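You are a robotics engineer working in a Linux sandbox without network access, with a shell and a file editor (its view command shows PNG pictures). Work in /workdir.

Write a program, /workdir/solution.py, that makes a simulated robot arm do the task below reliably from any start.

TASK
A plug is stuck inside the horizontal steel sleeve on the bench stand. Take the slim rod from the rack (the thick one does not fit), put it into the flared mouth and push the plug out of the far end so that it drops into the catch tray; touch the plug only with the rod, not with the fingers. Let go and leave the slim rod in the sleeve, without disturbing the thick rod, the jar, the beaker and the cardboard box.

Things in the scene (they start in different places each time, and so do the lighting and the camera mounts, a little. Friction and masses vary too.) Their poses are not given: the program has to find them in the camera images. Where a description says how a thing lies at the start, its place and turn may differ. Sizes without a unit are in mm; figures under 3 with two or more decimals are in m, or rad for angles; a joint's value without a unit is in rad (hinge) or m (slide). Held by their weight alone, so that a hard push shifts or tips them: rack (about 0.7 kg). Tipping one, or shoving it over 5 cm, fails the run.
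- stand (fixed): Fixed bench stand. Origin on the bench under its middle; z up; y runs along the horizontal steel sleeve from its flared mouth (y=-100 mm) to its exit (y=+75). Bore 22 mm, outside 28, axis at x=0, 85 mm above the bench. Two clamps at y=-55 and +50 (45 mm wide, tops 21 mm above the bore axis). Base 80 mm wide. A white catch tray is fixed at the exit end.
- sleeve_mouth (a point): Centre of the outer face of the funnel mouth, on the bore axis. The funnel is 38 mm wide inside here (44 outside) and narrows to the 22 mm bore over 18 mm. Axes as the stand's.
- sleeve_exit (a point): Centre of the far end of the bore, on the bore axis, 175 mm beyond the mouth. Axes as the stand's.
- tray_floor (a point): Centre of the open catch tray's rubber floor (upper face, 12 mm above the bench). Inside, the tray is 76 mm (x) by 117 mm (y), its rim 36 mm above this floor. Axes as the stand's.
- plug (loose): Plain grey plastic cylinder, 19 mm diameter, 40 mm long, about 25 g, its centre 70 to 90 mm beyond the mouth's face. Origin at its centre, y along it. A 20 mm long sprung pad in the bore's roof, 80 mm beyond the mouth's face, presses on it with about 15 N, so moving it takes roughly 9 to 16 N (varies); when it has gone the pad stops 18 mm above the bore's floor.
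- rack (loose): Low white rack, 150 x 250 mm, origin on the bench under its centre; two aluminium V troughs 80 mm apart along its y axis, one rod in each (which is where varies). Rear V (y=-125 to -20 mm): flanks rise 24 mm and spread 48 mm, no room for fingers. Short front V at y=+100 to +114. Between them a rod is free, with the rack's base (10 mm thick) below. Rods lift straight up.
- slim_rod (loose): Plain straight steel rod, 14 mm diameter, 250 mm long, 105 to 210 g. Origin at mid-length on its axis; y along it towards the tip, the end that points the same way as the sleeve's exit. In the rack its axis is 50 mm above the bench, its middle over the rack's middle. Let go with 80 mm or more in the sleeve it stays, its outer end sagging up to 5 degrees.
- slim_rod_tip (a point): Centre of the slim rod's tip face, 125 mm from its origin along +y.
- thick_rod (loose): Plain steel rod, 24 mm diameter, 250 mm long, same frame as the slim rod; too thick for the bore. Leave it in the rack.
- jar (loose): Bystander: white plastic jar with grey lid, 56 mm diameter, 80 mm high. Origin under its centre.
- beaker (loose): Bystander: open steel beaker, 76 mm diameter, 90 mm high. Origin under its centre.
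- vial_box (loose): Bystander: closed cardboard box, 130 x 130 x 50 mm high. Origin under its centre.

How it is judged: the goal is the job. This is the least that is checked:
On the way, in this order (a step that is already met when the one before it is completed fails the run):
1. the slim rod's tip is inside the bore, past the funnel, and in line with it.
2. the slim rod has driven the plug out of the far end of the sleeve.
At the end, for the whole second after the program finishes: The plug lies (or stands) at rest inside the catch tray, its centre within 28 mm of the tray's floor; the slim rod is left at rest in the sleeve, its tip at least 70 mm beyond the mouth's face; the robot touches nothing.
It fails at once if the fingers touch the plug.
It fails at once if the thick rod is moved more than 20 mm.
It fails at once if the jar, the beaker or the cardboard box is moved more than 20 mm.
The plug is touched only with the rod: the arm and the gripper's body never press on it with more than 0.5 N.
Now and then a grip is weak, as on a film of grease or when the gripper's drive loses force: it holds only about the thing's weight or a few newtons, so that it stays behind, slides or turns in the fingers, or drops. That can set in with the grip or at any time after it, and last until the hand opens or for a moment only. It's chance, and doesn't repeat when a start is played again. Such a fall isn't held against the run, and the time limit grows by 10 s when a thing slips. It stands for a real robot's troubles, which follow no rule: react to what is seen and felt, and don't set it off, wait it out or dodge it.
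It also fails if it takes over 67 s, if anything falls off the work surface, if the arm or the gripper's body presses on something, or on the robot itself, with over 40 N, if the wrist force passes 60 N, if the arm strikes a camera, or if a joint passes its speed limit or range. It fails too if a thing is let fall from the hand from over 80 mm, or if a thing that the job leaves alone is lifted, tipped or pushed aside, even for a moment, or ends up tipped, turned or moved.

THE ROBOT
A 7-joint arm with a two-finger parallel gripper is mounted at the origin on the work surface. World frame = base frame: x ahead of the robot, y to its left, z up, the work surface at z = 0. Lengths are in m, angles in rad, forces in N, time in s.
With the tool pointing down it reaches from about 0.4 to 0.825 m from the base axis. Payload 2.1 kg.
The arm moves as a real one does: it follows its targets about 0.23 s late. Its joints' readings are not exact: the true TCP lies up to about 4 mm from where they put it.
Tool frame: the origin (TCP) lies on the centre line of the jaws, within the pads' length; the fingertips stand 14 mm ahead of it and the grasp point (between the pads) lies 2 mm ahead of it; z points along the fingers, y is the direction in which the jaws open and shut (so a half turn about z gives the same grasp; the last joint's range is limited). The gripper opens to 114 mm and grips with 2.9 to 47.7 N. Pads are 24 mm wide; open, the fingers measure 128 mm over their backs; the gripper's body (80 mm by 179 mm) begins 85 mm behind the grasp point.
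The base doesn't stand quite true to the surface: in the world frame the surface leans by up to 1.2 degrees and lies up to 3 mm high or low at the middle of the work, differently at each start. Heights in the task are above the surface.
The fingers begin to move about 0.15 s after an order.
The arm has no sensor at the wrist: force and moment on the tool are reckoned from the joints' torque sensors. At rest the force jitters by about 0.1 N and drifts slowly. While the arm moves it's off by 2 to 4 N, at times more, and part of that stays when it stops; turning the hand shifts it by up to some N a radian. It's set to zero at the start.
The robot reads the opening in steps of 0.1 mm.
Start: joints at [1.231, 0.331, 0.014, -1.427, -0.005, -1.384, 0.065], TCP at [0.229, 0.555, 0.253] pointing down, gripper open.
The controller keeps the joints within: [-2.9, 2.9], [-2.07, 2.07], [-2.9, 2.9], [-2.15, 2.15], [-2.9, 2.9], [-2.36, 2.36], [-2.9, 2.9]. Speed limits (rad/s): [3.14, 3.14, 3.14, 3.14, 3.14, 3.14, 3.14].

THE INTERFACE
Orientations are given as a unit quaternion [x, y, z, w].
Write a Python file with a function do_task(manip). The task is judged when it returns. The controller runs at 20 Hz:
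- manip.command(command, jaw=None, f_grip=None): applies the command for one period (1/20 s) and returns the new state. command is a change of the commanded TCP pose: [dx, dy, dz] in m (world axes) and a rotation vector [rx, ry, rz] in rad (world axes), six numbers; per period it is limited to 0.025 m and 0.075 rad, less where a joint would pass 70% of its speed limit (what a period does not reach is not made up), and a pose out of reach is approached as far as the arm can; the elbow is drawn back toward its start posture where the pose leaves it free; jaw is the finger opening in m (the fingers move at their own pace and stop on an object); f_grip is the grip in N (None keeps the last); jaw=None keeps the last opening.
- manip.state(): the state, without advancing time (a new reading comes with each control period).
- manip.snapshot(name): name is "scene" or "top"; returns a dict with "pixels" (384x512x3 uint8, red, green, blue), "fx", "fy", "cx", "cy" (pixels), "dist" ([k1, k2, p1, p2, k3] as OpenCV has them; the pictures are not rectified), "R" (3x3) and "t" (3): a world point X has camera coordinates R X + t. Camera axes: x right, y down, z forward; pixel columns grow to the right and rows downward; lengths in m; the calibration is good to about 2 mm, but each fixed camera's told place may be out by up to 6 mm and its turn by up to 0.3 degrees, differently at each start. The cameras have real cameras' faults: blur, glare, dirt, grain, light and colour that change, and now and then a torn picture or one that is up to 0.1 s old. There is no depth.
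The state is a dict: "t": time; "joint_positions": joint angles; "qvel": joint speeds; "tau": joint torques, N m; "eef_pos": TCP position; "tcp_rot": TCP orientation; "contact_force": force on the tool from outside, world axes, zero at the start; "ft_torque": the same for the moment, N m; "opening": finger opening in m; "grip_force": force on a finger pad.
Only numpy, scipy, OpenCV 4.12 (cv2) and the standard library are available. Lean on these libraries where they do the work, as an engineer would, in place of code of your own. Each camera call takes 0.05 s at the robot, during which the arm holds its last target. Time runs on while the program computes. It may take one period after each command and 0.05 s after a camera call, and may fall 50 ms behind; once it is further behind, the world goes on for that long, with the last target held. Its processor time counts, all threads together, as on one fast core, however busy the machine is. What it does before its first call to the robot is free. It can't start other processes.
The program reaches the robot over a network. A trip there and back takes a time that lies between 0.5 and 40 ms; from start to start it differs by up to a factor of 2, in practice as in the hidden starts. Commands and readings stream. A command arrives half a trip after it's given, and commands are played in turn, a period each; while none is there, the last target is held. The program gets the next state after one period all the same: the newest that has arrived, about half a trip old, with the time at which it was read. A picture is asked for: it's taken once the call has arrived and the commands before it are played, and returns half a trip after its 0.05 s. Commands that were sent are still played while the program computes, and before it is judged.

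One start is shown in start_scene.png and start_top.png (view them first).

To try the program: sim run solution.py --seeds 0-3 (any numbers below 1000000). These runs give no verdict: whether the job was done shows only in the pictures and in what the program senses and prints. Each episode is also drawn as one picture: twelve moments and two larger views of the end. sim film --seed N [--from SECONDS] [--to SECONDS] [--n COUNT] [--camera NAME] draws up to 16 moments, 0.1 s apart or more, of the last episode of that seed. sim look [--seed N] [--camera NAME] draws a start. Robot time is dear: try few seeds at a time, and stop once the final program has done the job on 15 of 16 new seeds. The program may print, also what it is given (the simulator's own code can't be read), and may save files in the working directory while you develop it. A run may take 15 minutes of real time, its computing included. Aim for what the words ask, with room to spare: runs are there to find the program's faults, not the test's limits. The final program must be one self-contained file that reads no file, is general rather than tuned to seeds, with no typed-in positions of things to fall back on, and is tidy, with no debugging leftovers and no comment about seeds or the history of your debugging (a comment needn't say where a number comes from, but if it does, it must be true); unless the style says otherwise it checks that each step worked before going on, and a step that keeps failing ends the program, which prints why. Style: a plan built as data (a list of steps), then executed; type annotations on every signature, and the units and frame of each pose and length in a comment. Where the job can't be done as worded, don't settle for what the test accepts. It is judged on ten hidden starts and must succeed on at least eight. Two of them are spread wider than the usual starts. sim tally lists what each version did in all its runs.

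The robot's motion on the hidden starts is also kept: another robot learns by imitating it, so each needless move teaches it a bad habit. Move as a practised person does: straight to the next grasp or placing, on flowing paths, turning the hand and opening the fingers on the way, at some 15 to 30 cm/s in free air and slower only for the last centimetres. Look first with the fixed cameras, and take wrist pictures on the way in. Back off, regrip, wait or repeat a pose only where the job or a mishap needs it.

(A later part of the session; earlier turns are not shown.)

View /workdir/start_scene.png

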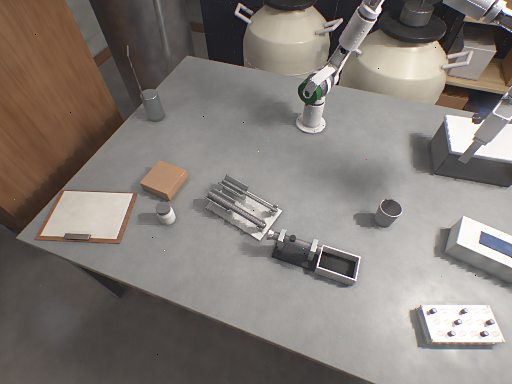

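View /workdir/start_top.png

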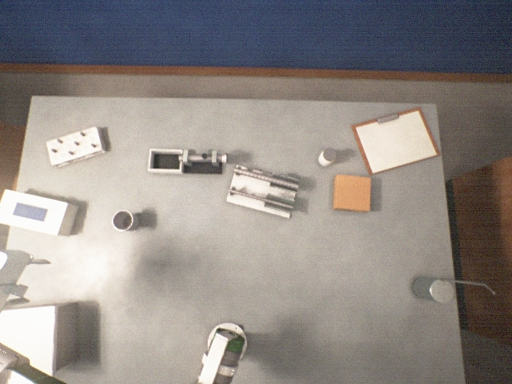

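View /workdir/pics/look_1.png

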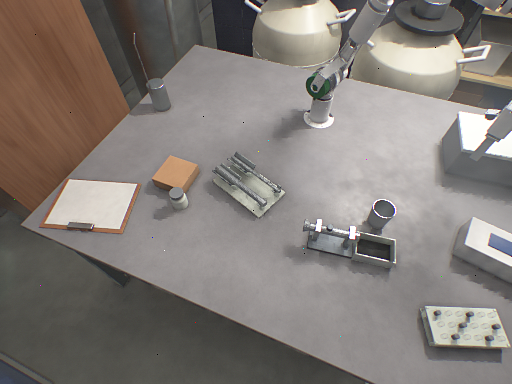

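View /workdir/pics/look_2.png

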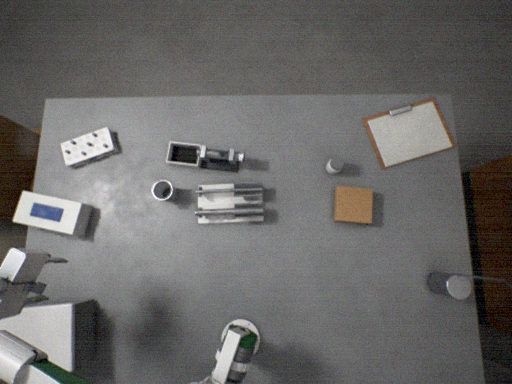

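```bash
cd /workdir; mkdir -p data; cat > grab.py <<'E'
import numpy as np, pickle, os, time
def do_task(manip):
    s=manip.state()
    shots={'top':[], 'scene':[]}
    for i in range(4):
        for c in shots: shots[c].append(manip.snapshot(c))
    n=len(os.listdir('/workdir/data'))
    pickle.dump((s,shots),open('/workdir/data/g%03d.pkl'%n,'wb'))
    print(n,s,manip.state()['t'])
    for c in shots: print({k:v for k,v in shots[c][0].items() if k!='pixels'})
E
time sim run grab.py --seeds 0-1; ls data pics; sim tally
```

```text
seed 0: ran (1.71 s)
  peaks (forces smoothed over 0.04 s; joint_speed as a share of its limit): {'wrist_N': 0.06, 'joint_speed': 0.0}
  printed:
    1 {'t': 0.0, 'joint_positions': array([ 1.23229204,  0.33059787,  0.01740391, -1.42729466, -0.00453049,
           -1.38033205,  0.06682181]), 'qvel': array([ 2.50783523e-03, -6.96353271e-04, -9.66327160e-04,  3.49447135e-04,
            2.68052240e-04,  1.39499242e-03,  3.23731175e-05]), 'tau': array([ -0.07631537, -24.09539698,  -0.9015891 ,  12.49287522,
            -0.59696589,  -0.02430642,   0.02431472]), 'eef_pos': array([0.22655684, 0.55698845, 0.25239132]), 'tcp_rot': array([ 0.83016732,  0.55751139,  0.00098543, -0.00151899]), 'contact_force': array([0., 0., 0.]), 'ft_torque': array([-0.00157278, -0.00101733, -0.00236571]), 'grip_force': 0.0, 'opening': 0.11357700000000001} 0.4083
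    {'fx': 314.25600000000003, 'fy': 313.77600000000007, 'cx': 257.38800000000003, 'cy': 194.5, 'dist': array([-0.05363,  0.0599 ,  0.00045,  0.00134, -0.0205 ]), 'R': array([[ 0.0109034 , -0.99988628, -0.01041809],
           [-0.98410326, -0.00888318, -0.17737492],
           [ 0.1772622 ,  0.01218646, -0.98408821]]), 't': array([-0.09231263,  0.52833543,  1.14364416])}
    {'fx': 294.14399999999995, 'fy': 294.14399999999995, 'cx': 255.5, 'cy': 191.5, 'dist': array([0., 0., 0., 0., 0.]), 'R': array([[-0.35103918,  0.93619851,  0.01743123],
           [ 0.75571938,  0.2942597 , -0.58506362],
           [-0.552865  , -0.19220714, -0.81080005]]), 't': array([ 0.26445905, -0.31946459,  1.3922543 ])}
seed 1: ran (1.71 s)
  peaks (forces smoothed over 0.04 s; joint_speed as a share of its limit): {'wrist_N': 0.27, 'joint_speed': 0.01}
  printed:
    0 {'t': 0.0, 'joint_positions': array([ 1.23260943e+00,  3.34754898e-01,  1.73596758e-02, -1.42739670e+00,
           -1.47180855e-04, -1.38036206e+00,  6.68329842e-02]), 'qvel': array([-0.00671224, -0.00061545, -0.00224329,  0.00064058, -0.00858968,
            0.00076496,  0.00184927]), 'tau': array([-4.25867934e-01, -1.89238722e+01, -1.13426608e+00,  1.26395511e+01,
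           -3.93523756e-01,  1.25534450e-03,  1.00027740e-02]), 'eef_pos': array([0.22509503, 0.55756147, 0.2497    ]), 'tcp_rot': array([ 0.83032403,  0.5572738 , -0.0020453 , -0.00193188]), 'contact_force': array([0., 0., 0.]), 'ft_torque': array([ 0.0023345 , -0.00534124,  0.00158026]), 'grip_force': 0.0, 'opening': 0.11357700000000001} 0.4083
    {'fx': 314.25600000000003, 'fy': 313.77600000000007, 'cx': 257.38800000000003, 'cy': 194.5, 'dist': array([-0.05363,  0.0599 ,  0.00045,  0.00134, -0.0205 ]), 'R': array([[ 0.01458463, -0.99950667,  0.02781561],
           [-0.98589857, -0.01901298, -0.1662604 ],
           [ 0.16670723, -0.02499852, -0.98568949]]), 't': array([-0.10427428,  0.53061218,  1.12559037])}
    {'fx': 294.14399999999995, 'fy': 294.14399999999995, 'cx': 255.5, 'cy': 191.5, 'dist': array([0., 0., 0., 0., 0.]), 'R': array([[-0.38257961,  0.92390261, -0.00606627],
           [ 0.75564679,  0.30911494, -0.57744773],
           [-0.53163029, -0.22550368, -0.81640512]]), 't': array([ 0.29257379, -0.34570786,  1.37317454])}
2 run
data:
g000.pkl
g001.pkl

pics:
look_1.png
look_2.png
version 1, grab.py: 2 runs, on seeds 0-1; peak wrist force 0 N, highest fall 0 mm, largest shift of a thing to be left alone 0 mm
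The program as it stands hasn't run.

real	0m16.054s
user	0m0.070s
sys	0m0.021s
```

```bash
cd /workdir; cat > grab.py <<'E'
import numpy as np, pickle, os, time, uuid
def do_task(manip):
    s=manip.state()
    shots={'top':[], 'scene':[]}
    for i in range(3):
        for c in shots: shots[c].append(manip.snapshot(c))
    n=uuid.uuid4().hex[:6]
    pickle.dump((s,shots),open('/workdir/data/h%s.pkl'%n,'wb'))
    print('NAME',n)
E
mv data/g001.pkl data/s000.pkl; mv data/g000.pkl data/s001.pkl
sim run grab.py --seeds 2-23 > log.txt; python3 - <<'E'
import re,os
t=open('/workdir/log.txt').read()
for s,n in re.findall(r'seed (\d+):.*?NAME (\w+)',t,re.S): os.rename(f'/workdir/data/h{n}.pkl',f'/workdir/data/s{int(s):03d}.pkl')
E
ls data
python3 - <<'E'
import pickle,cv2,numpy as np,glob
for c,(y0,y1,x0,x1) in (('top',(100,280,90,400)),('scene',(130,310,130,440))):
    ims=[]
    for f in sorted(glob.glob('/workdir/data/s*.pkl')):
        s,sh=pickle.load(open(f,'rb')); im=sh[c][0]['pixels'][y0:y1,x0:x1,::-1].copy(); cv2.putText(im,f[-7:-4],(2,12),0,.4,(0,0,255)); ims.append(im)
    cv2.imwrite(f'/workdir/m_{c}.png',cv2.resize(np.vstack([np.hstack(ims[i:i+4]) for i in range(0,24,4)]),None,fx=1.5,fy=1.5))
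E
```

View /workdir/m_top.png

View /workdir/m_scene.png

```text
s000.pkl
s001.pkl
s002.pkl
s003.pkl
s004.pkl
s005.pkl
s006.pkl
s007.pkl
s008.pkl
s009.pkl
s010.pkl
s011.pkl
s012.pkl
s013.pkl
s014.pkl
s015.pkl
s016.pkl
s017.pkl
s018.pkl
s019.pkl
s020.pkl
s021.pkl
s022.pkl
s023.pkl
```

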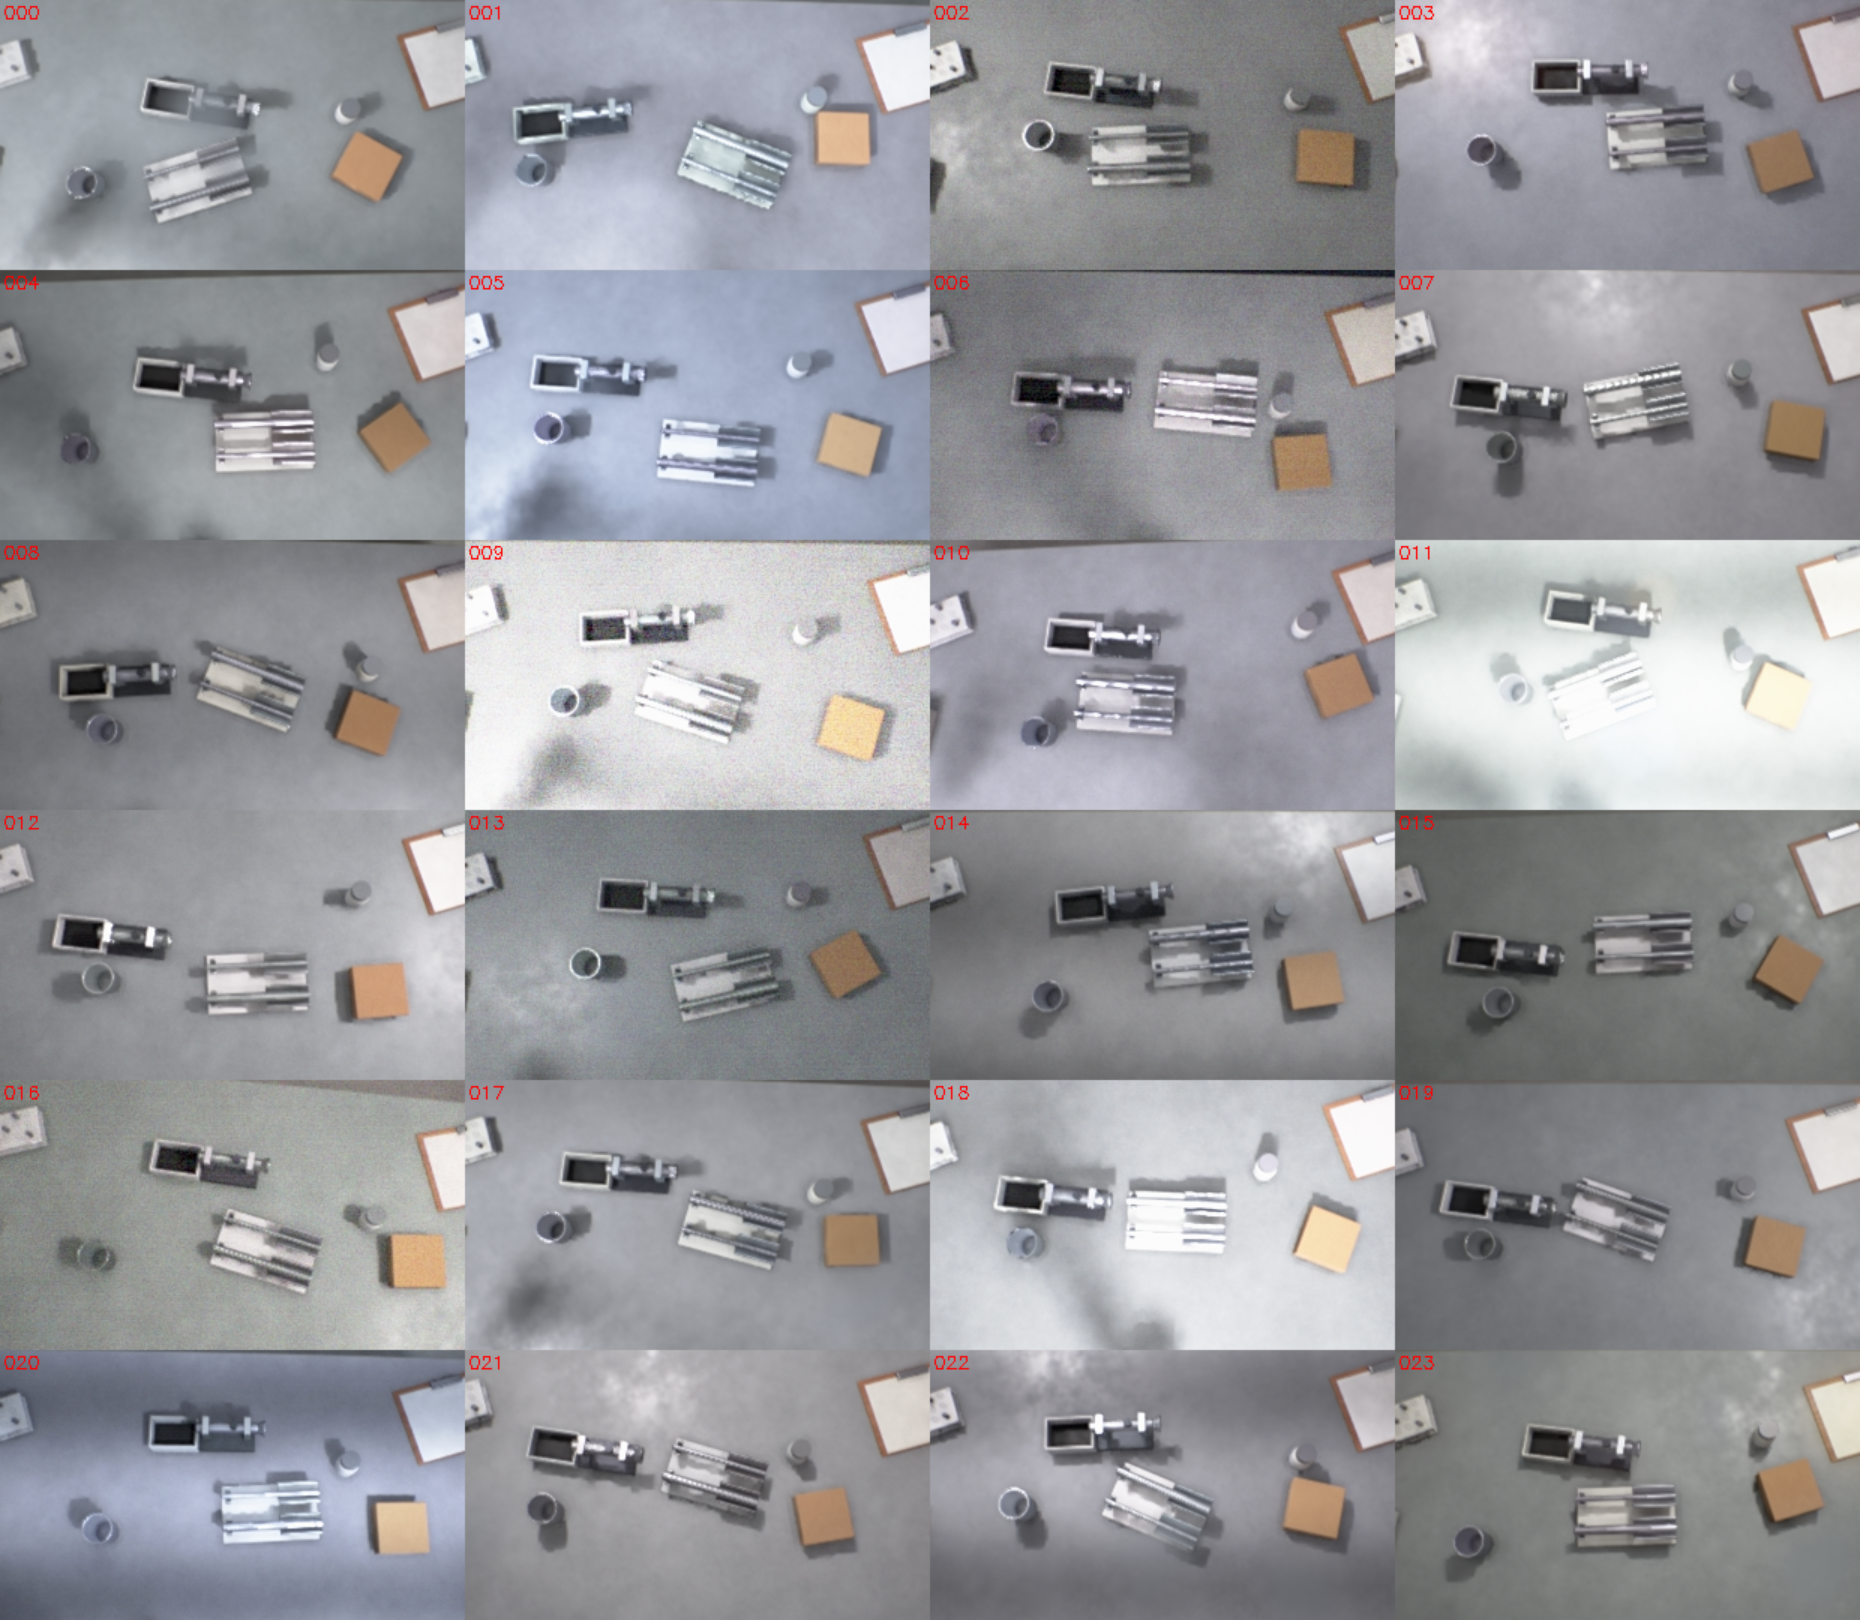

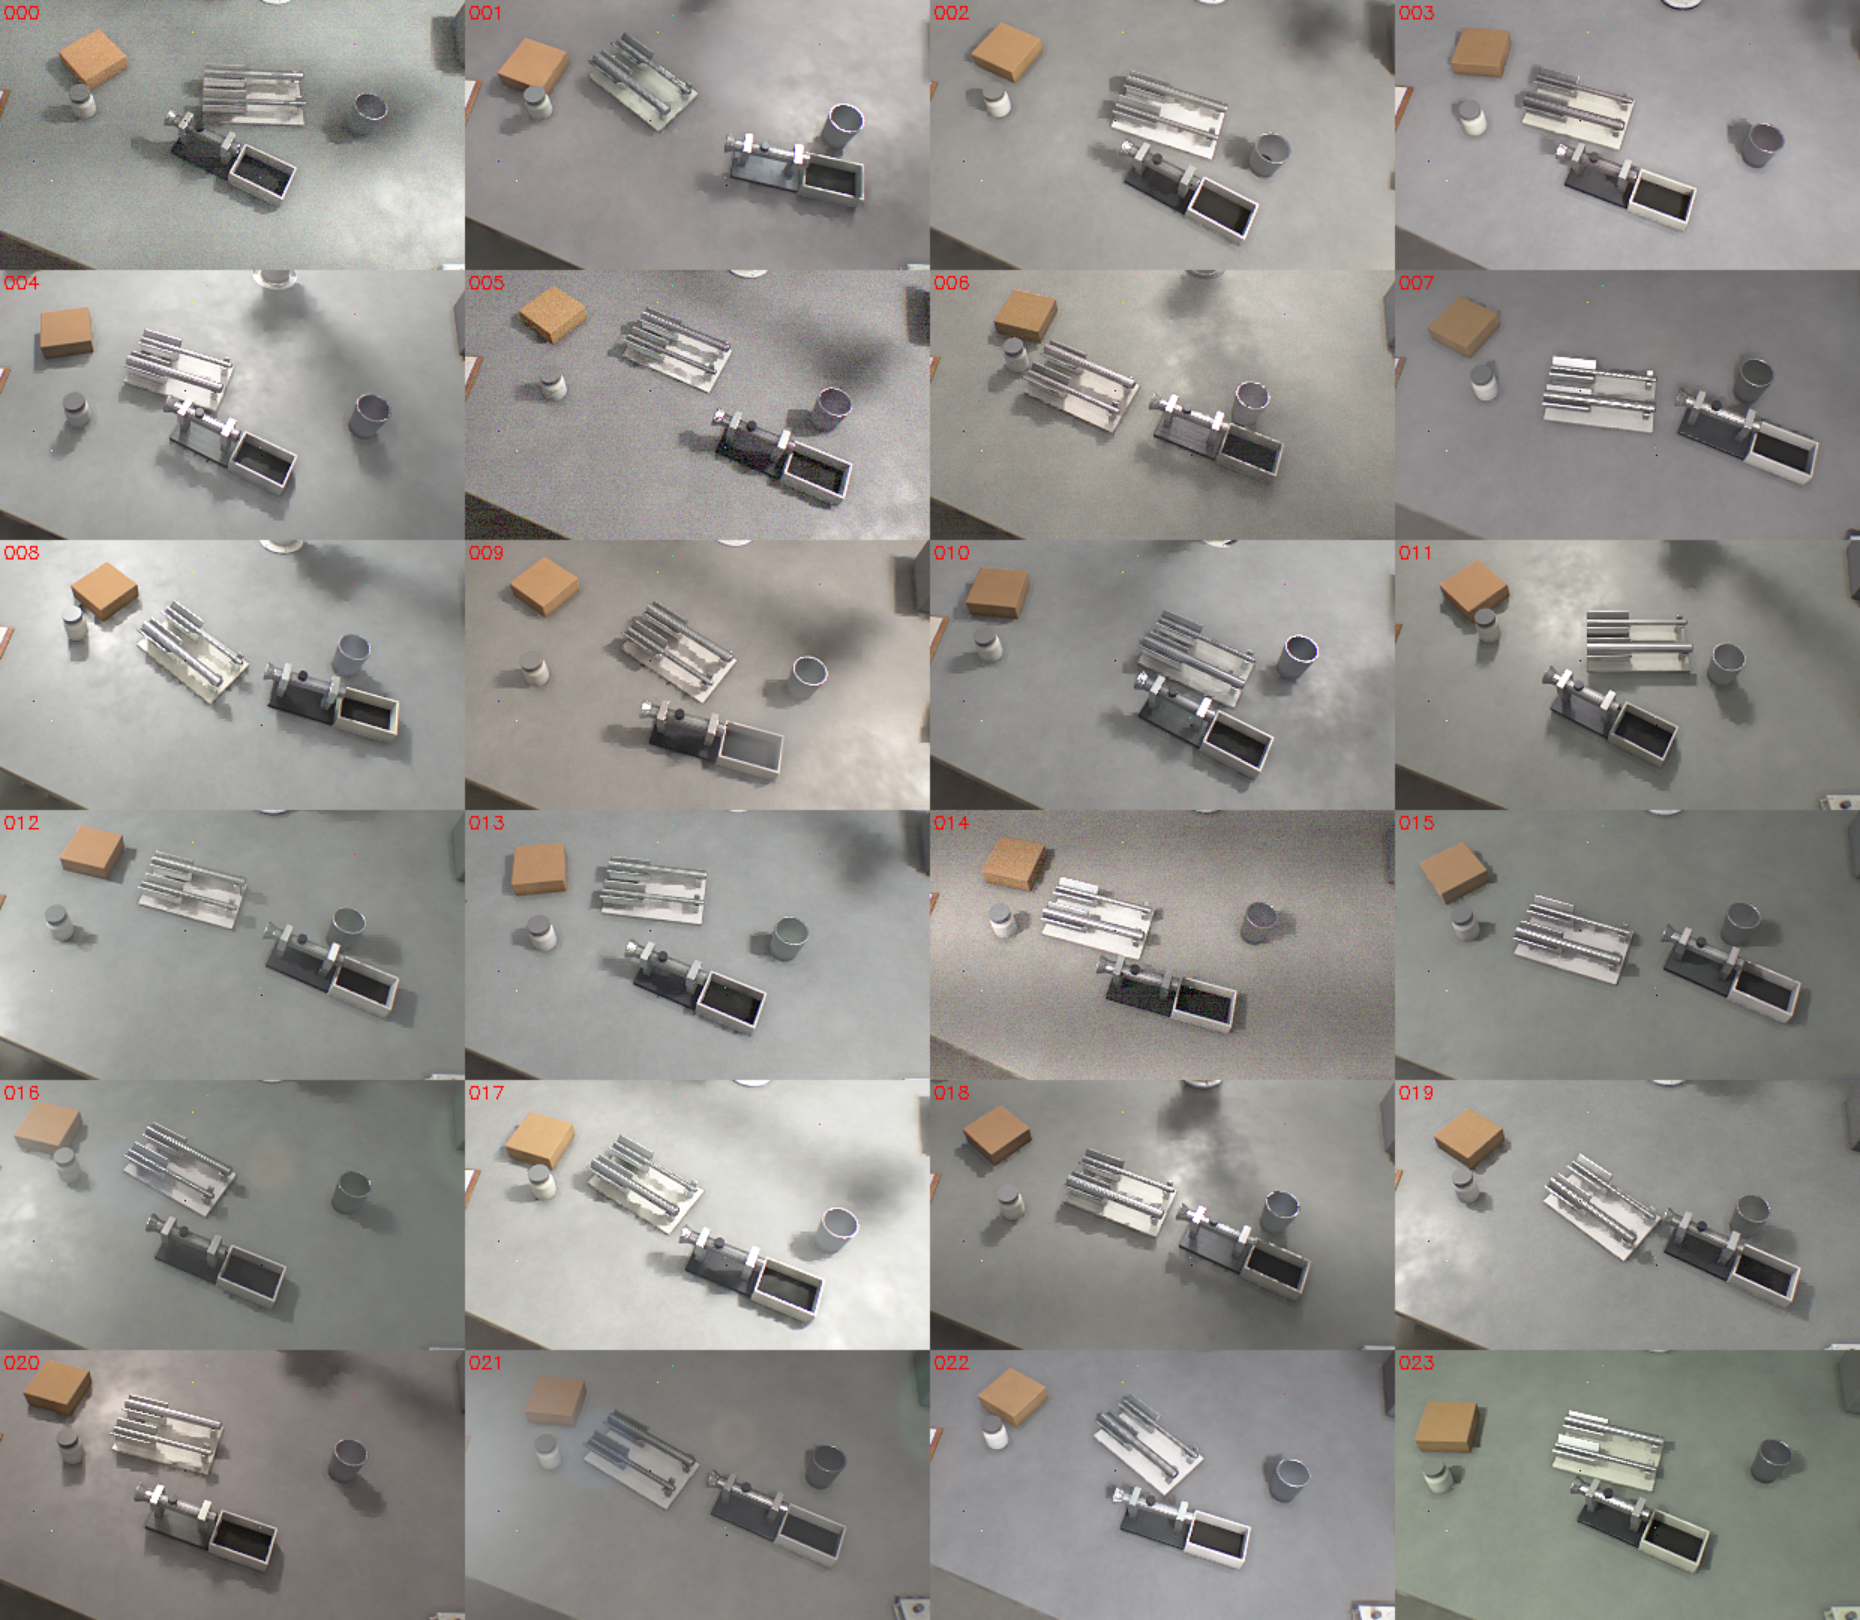

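```bash
cd /workdir; python3 - <<'E'
import pickle,cv2,numpy as np,glob
rows=[]
for sd,c,(x,y) in [(1,'scene',(350,243)),(4,'scene',(285,245)),(22,'scene',(298,247)),(8,'scene',(352,238)),(7,'scene',(266,213)),(22,'scene',(275,193)),(15,'scene',(250,215)),(11,'scene',(292,200))]:
    s,sh=pickle.load(open(f'data/s{sd:03d}.pkl','rb'))
    im=np.mean([p['pixels'] for p in sh[c]],0)[y-35:y+35,x-55:x+55,::-1]
    im=(im-im.min())/(im.max()-im.min())*255
    rows.append(cv2.resize(im,None,fx=7,fy=7,interpolation=cv2.INTER_CUBIC))
    print([(-p['R'].T@p['t']).round(3) for p in (sh['top'][0],sh['scene'][0])])
cv2.imwrite('z.png',np.vstack([np.hstack(rows[i:i+2]) for i in range(0,8,2)]))
E
```

View /workdir/z.png

```text
[array([ 0.337, -0.066,  1.201]), array([1.103, 0.146, 0.923])]
[array([ 0.348, -0.092,  1.226]), array([1.127, 0.144, 0.917])]
[array([ 0.322, -0.09 ,  1.21 ]), array([1.121, 0.156, 0.932])]
[array([ 0.326, -0.072,  1.233]), array([1.109, 0.165, 0.922])]
[array([ 0.291, -0.108,  1.205]), array([1.07 , 0.116, 0.918])]
[array([ 0.322, -0.09 ,  1.21 ]), array([1.121, 0.156, 0.932])]
[array([ 0.342, -0.118,  1.221]), array([1.082, 0.121, 0.906])]
[array([ 0.319, -0.079,  1.227]), array([1.078, 0.146, 0.941])]
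[ WARN:0@0.533] global loadsave.cpp:1063 imwrite_ Unsupported depth image for selected encoder is fallbacked to CV_8U.
```

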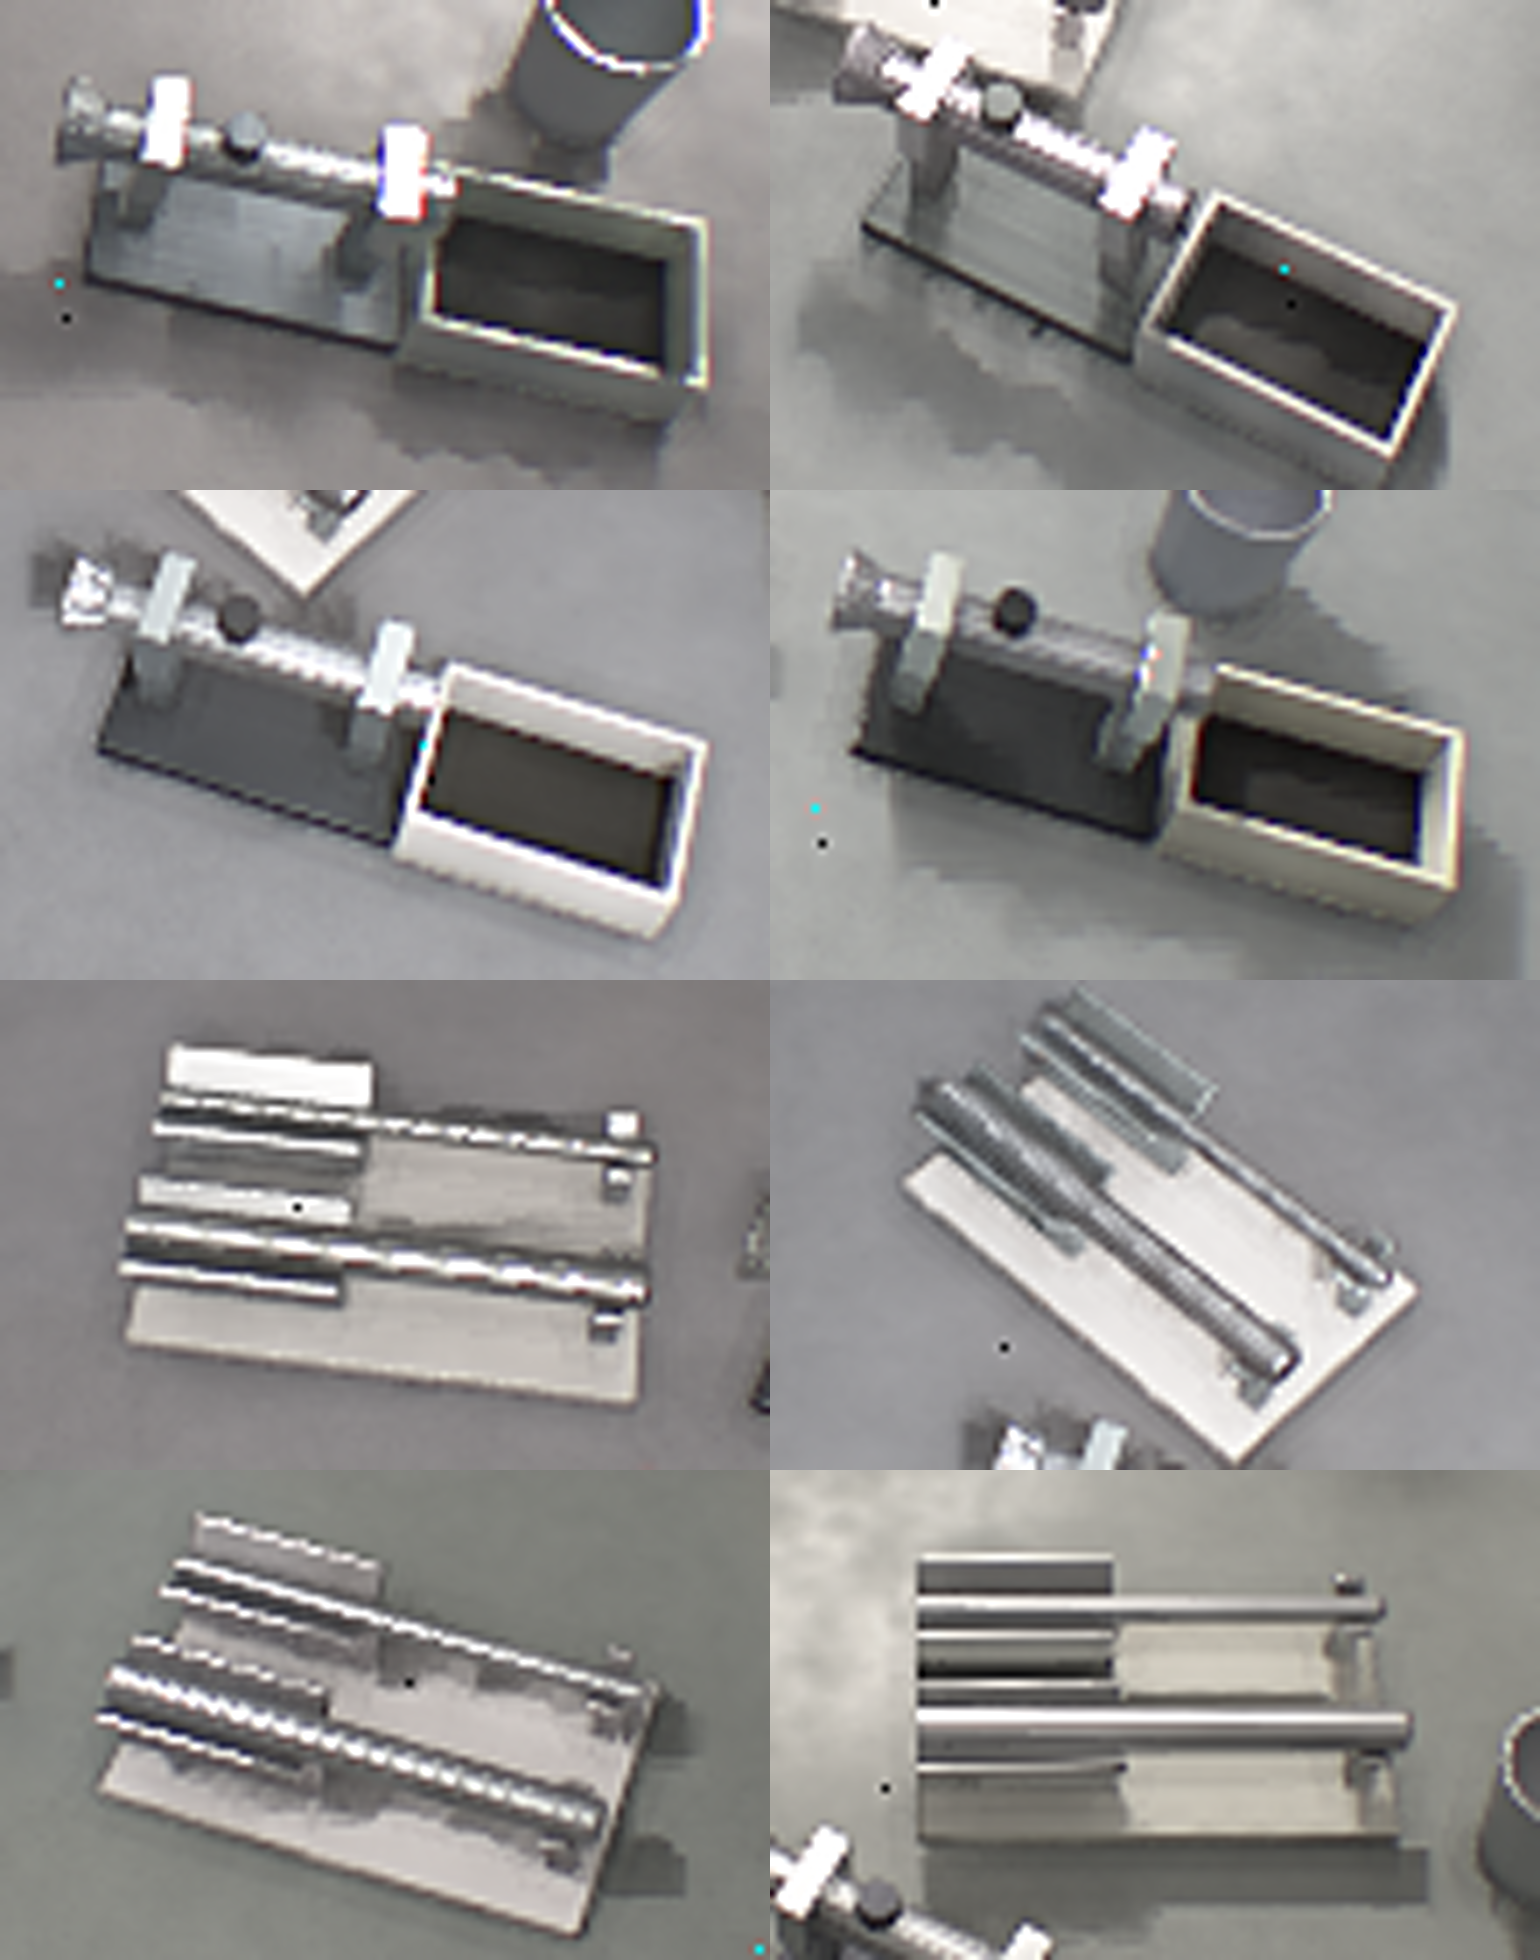

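```bash
cd /workdir; cat > vis.py <<'E'
from __future__ import annotations
import cv2, numpy as np
from dataclasses import dataclass
from scipy import sparse, linalg
from scipy.spatial.transform import Rotation
cv2.setNumThreads(1)
MM=1e-3
class View:
    def __init__(self, shots):
        s=shots[0]
        self.K=np.array([[s['fx'],0,s['cx']],[0,s['fy'],s['cy']],[0,0,1.]])
        self.dist=np.asarray(s['dist'],float); self.R=np.asarray(s['R'],float); self.t=np.asarray(s['t'],float)
        self.centre=-self.R.T@self.t
        rgb=np.median([p['pixels'] for p in shots],0).astype(np.float32)
        med=cv2.medianBlur(rgb,3)
        self.rgb=rgb
        self.grey=rgb.mean(2)
    def project(self,X):
        c=X@self.R.T+self.t
        x,y=c[...,0]/c[...,2],c[...,1]/c[...,2]
        k1,k2,p1,p2,k3=self.dist
        r=x*x+y*y; g=1+r*(k1+r*(k2+r*k3))
        u=x*g+2*p1*x*y+p2*(r+2*x*x); v=y*g+p1*(r+2*y*y)+2*p2*x*y
        return np.stack([self.K[0,0]*u+self.K[0,2],self.K[1,1]*v+self.K[1,2]],-1)

def loft(a,b,pieces=1,caps=True):
    """faces of convex solid between outlines a and b (n,3)"""
    a,b=np.asarray(a,float),np.asarray(b,float); mid=(a.mean(0)+b.mean(0))/2
    rings=np.linspace(a,b,pieces+1); n=len(a)
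    faces=[np.array([p[i],p[(i+1)%n],q[(i+1)%n],q[i]]) for p,q in zip(rings,rings[1:]) for i in range(n)]
    if caps: faces+=[a,b]
    out=[]
    for f in faces:
        nrm=np.cross(f[2]-f[0],f[-1]-f[1])
        out.append(f*MM if nrm@(f.mean(0)-mid)>0 else f[::-1]*MM)
    return out
def prism(profile,y0,y1):
    return loft([(x,y0,z) for x,z in profile],[(x,y1,z) for x,z in profile],max(1,round((y1-y0)/45)))
def box(x0,x1,y0,y1,z0,z1):
    return prism([(x0,z0),(x1,z0),(x1,z1),(x0,z1)],y0,y1)
def circle(x,z,r,n=10):
    a=(np.arange(n)+.5)*2*np.pi/n; r=r*1.015
    return list(zip(x+r*np.cos(a),z+r*np.sin(a)))
class Shape:
    def __init__(self,faces):
        faces=sorted(faces,key=lambda f:f[:,2].mean())
        self.faces=faces
        self.points=np.concatenate(faces); self.ends=np.cumsum([0]+[len(f) for f in faces])
        self.mid=np.array([f.mean(0) for f in faces])
        self.normal=np.array([np.cross(f[2]-f[0],f[-1]-f[1]) for f in faces])
SP=dict(bw=40,by0=-80,bz=10,ty0=73,ty1=196,tw=41,wall=3,rim=48,cl=8,pw=15,cz=64,kr=9,kz=112,ky=-20)
def stand_shape(p=SP):
    g=lambda k:p[k]
    f=box(-g('bw'),g('bw'),g('by0'),g('ty0'),0,g('bz'))
    w,t,y0,y1,rim=g('tw'),g('wall'),g('ty0'),g('ty1'),g('rim')
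    f+=box(-w+t,w-t,y0+t,y1-t,11,12)
    f+=box(-w,-w+t,y0,y1,0,rim)+box(w-t,w,y0,y1,0,rim)+box(-w,w,y0,y0+t,0,rim)+box(-w,w,y1-t,y1,0,rim)
    c=g('cl')
    for y in(-55,50): f+=box(-22.5,22.5,y-c,y+c,g('cz'),106)+box(-g('pw'),g('pw'),y-c,y+c,g('bz'),g('cz'))
    for a,b in((-82,-55-c),(-55+c,50-c),(50+c,75)): f+=prism(circle(0,85,14),a,b)
    f+=loft([(x,-100,z) for x,z in circle(0,85,22)],[(x,-82,z) for x,z in circle(0,85,14)])
    k=circle(0,g('ky'),g('kr'))
    f+=loft([(x,y,97) for x,y in k],[(x,y,g('kz')) for x,y in k])
    return Shape(f)
RP=dict(v0=40,vw=24,vt=3,fw=14,tz=57,pw=10,fpw=10,bw=75,bl=125,sz=50)
def rack_shape(side,p=RP,slim=True):
    g=lambda k:p[k]
    f=[]
    for a,b in((-g('bw'),-25),(-25,25),(25,g('bw'))): f+=box(a,b,-g('bl'),g('bl'),0,10)
    for x in(-40,40):
        for y0,y1,w,pw in((-125,-20,g('vw'),g('pw')),(100,114,g('fw'),g('fpw'))):
            f+=box(x-pw,x+pw,y0,y1,10,g('v0')-3)
            for s in(-1,1):
                v,t=g('v0'),g('vt')
                f+=prism([(x,v),(x+s*w,v+w),(x+s*(w+t),v+w-t),(x+s*t,v-t)],y0,y1)
    if slim: f+=prism(circle(40*side,g('sz'),7,6),-125,125)
    f+=prism(circle(-40*side,g('tz'),12),-125,125)
    return Shape(f)
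def planar(x,y,yaw,z=0.):
    T=np.eye(4); c,s=np.cos(yaw),np.sin(yaw); T[:2,:2]=[[c,-s],[s,c]]; T[:3,3]=x,y,z; return T
def place(T,X): return X@T[:3,:3].T+T[:3,3]
SS=4
def gauss_matrix(n,sigma):
    d=np.arange(n)[:,None]-np.arange(n)
    g=np.exp(-.5*(d/sigma)**2)*(abs(d)<=2.5*sigma); return sparse.csr_matrix(g/g.sum(1,keepdims=True))
class Patch:
    def __init__(self,view,shape,T,soft,margin=5,lens=.6):
        uv=view.project(place(T,shape.points)); H,W=view.grey.shape
        self.lo=np.maximum(np.floor(uv.min(0)).astype(int)-margin-2,0); hi=np.minimum(np.ceil(uv.max(0)).astype(int)+margin+3,(W,H))
        self.w,self.h=hi-self.lo; self.view=view; self.shape=shape
        self.img=cv2.GaussianBlur(view.grey[self.lo[1]:hi[1],self.lo[0]:hi[0]],(0,0),soft)
        s=np.hypot(soft,lens)
        self.blur=sparse.kron(gauss_matrix(self.h,s),gauss_matrix(self.w,s),'csr')
        v,u=np.mgrid[:self.h*SS,:self.w*SS]
        cell=10*SS
        self.back=((v//cell)*(self.w*SS//cell+1)+u//cell).astype(np.int32); self.nb=self.back.max()+1
        self.pix=((v//SS)*self.w+u//SS).ravel()
        body=self.labels(shape,T)[SS//2::SS,SS//2::SS]>=self.nb
        self.keep=np.flatnonzero(cv2.dilate(body.astype(np.uint8),cv2.getStructuringElement(cv2.MORPH_ELLIPSE,(2*margin+1,)*2)))
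        self.weight=np.ones(len(self.keep))
    def labels(self,shape,T):
        uv=self.view.project(place(T,shape.points))
        q=np.round(((uv-self.lo+.5)*SS-.5)*16).astype(np.int32)
        eye=T[:3,:3].T@(self.view.centre-T[:3,3])
        lab=self.back.copy()
        for n,i in enumerate(np.flatnonzero(((eye-shape.mid)*shape.normal).sum(1)>0)):
            cv2.fillConvexPoly(lab,q[shape.ends[i]:shape.ends[i+1]],int(self.nb+n),cv2.LINE_8,4)
        return lab
    def shade(self,T,shape=None):
        lab=self.labels(shape or self.shape,T).ravel()
        C=sparse.csr_matrix((np.full(len(lab),1/SS**2),(self.pix,lab)))
        full=self.blur@C; A=full[self.keep]; y=self.img.ravel()[self.keep]
        Aw=A.multiply(self.weight[:,None]).tocsr()
        N=(Aw.T@A).toarray(); N[np.diag_indices_from(N)]+=.02
        ch=linalg.cho_factor(N); m=y.mean()
        c=linalg.cho_solve(ch,Aw.T@(y-m))
        self.synth=(full@c).reshape(self.h,self.w)+m
        self.res=y-self.synth.ravel()[self.keep]
        return A,Aw,ch
    def step(self,pose_of,p):
        T=pose_of(p); A,Aw,ch=self.shade(T)
        gv,gu=np.gradient(self.synth); gu,gv=gu.ravel()[self.keep],gv.ravel()[self.keep]
        X=self.shape.mid; uv=self.view.project(place(T,X)); c=uv.mean(0)
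        B=np.c_[uv-c,np.ones(len(uv))]; P=np.c_[self.keep%self.w+self.lo[0]-c[0],self.keep//self.w+self.lo[1]-c[1],np.ones(len(self.keep))]
        G=P@np.linalg.solve(B.T@B+np.diag([5.*len(B)]*2+[0]),B.T)  if False else None
        inv=np.linalg.solve(B.T@B+np.diag([2.*len(B)]*2+[0]),B.T)
        J=[]
        for d in np.eye(len(p))*1e-4:
            fl=P@(inv@(self.view.project(place(pose_of(p+d),X))-uv))/1e-4
            J.append(-gu*fl[:,0]-gv*fl[:,1])
        J=np.array(J).T
        J-=A@linalg.cho_solve(ch,Aw.T@J)
        s=1.48*np.median(abs(self.res))+.3
        Jw=J*self.weight[:,None]
        H,g=Jw.T@J/s**2,Jw.T@self.res/s**2
        self.weight=1/(1+(self.res/(2.5*s))**2)
        return H,g
def fit(view,shape,pose_of,p,sched=((1.3,4),(.6,4))):
    p=np.array(p,float)
    for soft,n in sched:
        pa=Patch(view,shape,pose_of(p),soft)
        for _ in range(n):
            H,g=pa.step(pose_of,p); p=p+np.linalg.solve(H,g)
    return p,pa

# coarse
CELL=.004; X0,X1,Y0,Y1=.25,1.0,-.65,.7
def orient(img):
    img=cv2.GaussianBlur(img,(0,0),.8)
    gx,gy=cv2.Sobel(img,-1,1,0),cv2.Sobel(img,-1,0,1)
    m=gx*gx+gy*gy
    return np.dstack([gx*gx-gy*gy,2*gx*gy]),m
def edge_map(views,z):
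    xs,ys=np.meshgrid(np.arange(X0,X1,CELL),np.arange(Y0,Y1,CELL))
    out=0
    for v in views:
        uv=v.project(np.dstack([xs,ys,np.full_like(xs,z)])).astype(np.float32)
        o,m=orient(cv2.remap(v.grey,uv,None,cv2.INTER_LINEAR,borderMode=cv2.BORDER_REPLICATE))
        out=out+o/(m+.5*cv2.GaussianBlur(m,(0,0),4)+6*np.median(m))[...,None]
    return cv2.GaussianBlur(out,(0,0),.7)
def rect(x0,x1,y0,y1): return [((x0,y0),(x1,y0)),((x1,y0),(x1,y1)),((x1,y1),(x0,y1)),((x0,y1),(x0,y0))]
STAND_E={48:rect(-40,40,74,194),10:[((-40,-80),(-40,73)),((40,-80),(40,73)),((-40,-80),(40,-80))],100:rect(-22,22,-63,-47)+rect(-22,22,42,58)+[((-14,-100),(-14,75)),((14,-100),(14,75))]}
RACK_E={10:rect(-75,75,-125,125),54:[((x,-125),(x,125)) for x in(-48,-32,32,48)]+[((x-24,y),(x+24,y)) for x in(-40,40) for y in(-125,-20)]}
def search(views,edges,yaws):
    maps={z:edge_map(views,z*MM) for z in edges}
    r=52; best=[]
    h,w=next(iter(maps.values())).shape[:2]
    pads={z:cv2.copyMakeBorder(m,r,r,r,r,0) for z,m in maps.items()}
    for yaw in yaws:
        R=planar(0,0,yaw)[:2,:2]; score=0
        for z,segs in edges.items():
            t=np.zeros((2*r+1,2*r+1,2),np.float32)
            for a,b in segs:
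                a,b=R@a*MM/CELL+r,R@b*MM/CELL+r; ang=np.arctan2(*(b-a)[::-1])
                cv2.line(t,tuple(np.round(a).astype(int)),tuple(np.round(b).astype(int)),(-np.cos(2*ang),-np.sin(2*ang)))
            score=score+cv2.matchTemplate(pads[z],t,cv2.TM_CCORR)
        best.append(score)
    S=np.array(best); out=[]
    for k in range(2):
        i,j,l=np.unravel_index(S.argmax(),S.shape)
        out.append((S[i,j,l],np.array([X0+l*CELL,Y0+j*CELL,yaws[i]])))
        S[:,max(j-8,0):j+9,max(l-8,0):l+9]=0
    return out
E
cat > t1.py <<'E'
import pickle,glob,time
from vis import *
res={}
for f in sorted(glob.glob('data/s*.pkl')):
    s,sh=pickle.load(open(f,'rb')); V=[View(sh[c]) for c in('top','scene')]
    t=time.time(); yw=np.radians(np.arange(-48,49,4))
    a=search(V,STAND_E,yw); b=search(V,RACK_E,yw); res[f]=(a[0][1],b[0][1])
    print(f,'%.2f'%(time.time()-t),[(round(x[0]),x[1].round(3)) for x in a],[(round(x[0]),x[1].round(3)) for x in b])
pickle.dump(res,open('coarse.pkl','wb'))
E
export OMP_NUM_THREADS=1 OPENBLAS_NUM_THREADS=1; python3 t1.py | sed 's/array//g'
```

```text
data/s000.pkl 1.88 [(192, ([ 0.622, -0.006, -0.14 ])), (165, ([0.446, 0.006, 0.349]))] [(345, ([0.434, 0.05 , 0.349])), (255, ([0.45 , 0.006, 0.349]))]
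data/s001.pkl 1.85 [(166, ([0.602, 0.206, 0.14 ])), (141, ([ 0.454, -0.206, -0.419]))] [(283, ([ 0.494, -0.146, -0.349])), (205, ([ 0.482, -0.182, -0.349]))]
data/s002.pkl 1.93 [(217, ([ 0.666,  0.09 , -0.14 ])), (168, ([ 0.47 , -0.026, -0.07 ]))] [(358, ([0.498, 0.046, 0.07 ])), (287, ([0.498, 0.002, 0.07 ]))]
data/s003.pkl 1.91 [(216, ([0.682, 0.01 , 0.07 ])), (164, ([ 0.562, -0.054,  0.07 ]))] [(344, ([ 0.53 , -0.118,  0.07 ])), (244, ([ 0.53 , -0.154,  0.07 ]))]
data/s004.pkl 1.80 [(182, ([ 0.626,  0.002, -0.14 ])), (164, ([ 0.478, -0.198,  0.   ]))] [(356, ([ 0.478, -0.126,  0.   ])), (304, ([ 0.478, -0.162,  0.   ]))]
data/s005.pkl 1.78 [(220, ([ 0.622,  0.182, -0.07 ])), (159, ([ 0.398, -0.17 , -0.14 ]))] [(342, ([ 0.426, -0.078, -0.07 ])), (303, ([ 0.43 , -0.118,  0.   ]))]
data/s006.pkl 1.74 [(190, ([ 0.594,  0.13 , -0.07 ])), (170, ([ 0.574, -0.23 , -0.07 ]))] [(371, ([ 0.578, -0.158, -0.07 ])), (299, ([ 0.578, -0.194, -0.07 ]))]
data/s007.pkl 1.87 [(212, ([ 0.558,  0.234, -0.07 ])), (169, ([ 0.55 , -0.114,  0.209]))] [(343, ([ 0.566, -0.038,  0.209])), (265, ([ 0.574, -0.074,  0.209]))]
data/s008.pkl 1.80 [(189, ([0.534, 0.21 , 0.07 ])), (180, ([ 0.49 , -0.126, -0.349]))] [(305, ([ 0.526, -0.086, -0.279])), (236, ([ 0.514, -0.122, -0.279]))]
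data/s009.pkl 1.88 [(198, ([0.698, 0.086, 0.07 ])), (166, ([ 0.478, -0.074, -0.349]))] [(334, ([ 0.502, -0.006, -0.279])), (282, ([ 0.49 , -0.042, -0.279]))]
data/s010.pkl 1.77 [(192, ([ 0.654,  0.094, -0.14 ])), (159, ([ 0.498,  0.018, -0.07 ]))] [(307, ([ 0.498,  0.09 , -0.07 ])), (243, ([ 0.498,  0.054, -0.07 ]))]
data/s011.pkl 1.87 [(163, ([ 0.682, -0.006, -0.14 ])), (138, ([0.534, 0.014, 0.209]))] [(281, ([0.482, 0.046, 0.279])), (235, ([0.714, 0.082, 0.   ]))]
data/s012.pkl 1.67 [(195, ([ 0.554,  0.226, -0.07 ])), (153, ([ 0.446, -0.158,  0.07 ]))] [(355, ([ 0.446, -0.09 ,  0.07 ])), (263, ([ 0.45 , -0.126,  0.07 ]))]
data/s013.pkl 1.90 [(217, ([ 0.662,  0.026, -0.07 ])), (155, ([ 0.494, -0.162,  0.209]))] [(318, ([ 0.438, -0.094,  0.209])), (281, ([ 0.446, -0.13 ,  0.209]))]
data/s014.pkl 1.88 [(198, ([0.682, 0.058, 0.14 ])), (178, ([ 0.562, -0.178,  0.14 ]))] [(344, ([ 0.55, -0.11,  0.07])), (291, ([ 0.55 , -0.146,  0.07 ]))]
data/s015.pkl 1.89 [(207, ([ 0.542,  0.222, -0.14 ])), (175, ([ 0.586, -0.142,  0.07 ]))] [(381, ([ 0.578, -0.074,  0.   ])), (299, ([ 0.578, -0.11 ,  0.   ]))]
data/s016.pkl 1.88 [(160, ([ 0.458, -0.182, -0.209])), (157, ([0.69 , 0.014, 0.   ]))] [(322, ([ 0.486, -0.11 , -0.14 ])), (245, ([ 0.478, -0.146, -0.14 ]))]
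data/s017.pkl 1.49 [(181, ([0.658, 0.122, 0.   ])), (180, ([ 0.482, -0.19 , -0.279]))] [(294, ([ 0.514, -0.126, -0.279])), (255, ([ 0.522, -0.162, -0.209]))]
data/s018.pkl 1.55 [(191, ([ 0.582,  0.186, -0.14 ])), (150, ([ 0.506, -0.142, -0.14 ]))] [(317, ([ 0.53, -0.07, -0.07])), (243, ([ 0.53 , -0.106, -0.07 ]))]
data/s019.pkl 1.80 [(198, ([ 0.582,  0.234, -0.14 ])), (156, ([ 0.562, -0.082, -0.209]))] [(312, ([ 0.55 , -0.014, -0.349])), (222, ([ 0.538, -0.05 , -0.349]))]
data/s020.pkl 1.94 [(174, ([ 0.69 , -0.022,  0.   ])), (162, ([ 0.494, -0.21 ,  0.   ]))] [(375, ([ 0.49 , -0.142,  0.07 ])), (298, ([ 0.494, -0.178,  0.07 ]))]
data/s021.pkl 1.91 [(194, ([ 0.614,  0.194, -0.07 ])), (177, ([ 0.546, -0.158, -0.279]))] [(334, ([ 0.562, -0.094, -0.209])), (254, ([ 0.554, -0.13 , -0.209]))]
data/s022.pkl 1.92 [(164, ([0.674, 0.074, 0.07 ])), (137, ([ 0.462, -0.07 , -0.349]))] [(339, ([ 0.478, -0.018, -0.419])), (244, ([ 0.462, -0.058, -0.419]))]
data/s023.pkl 1.85 [(212, ([ 0.654,  0.054, -0.07 ])), (183, ([ 0.49 , -0.074,  0.   ]))] [(375, ([ 0.482, -0.014,  0.07 ])), (296, ([ 0.486, -0.05 ,  0.07 ]))]
```

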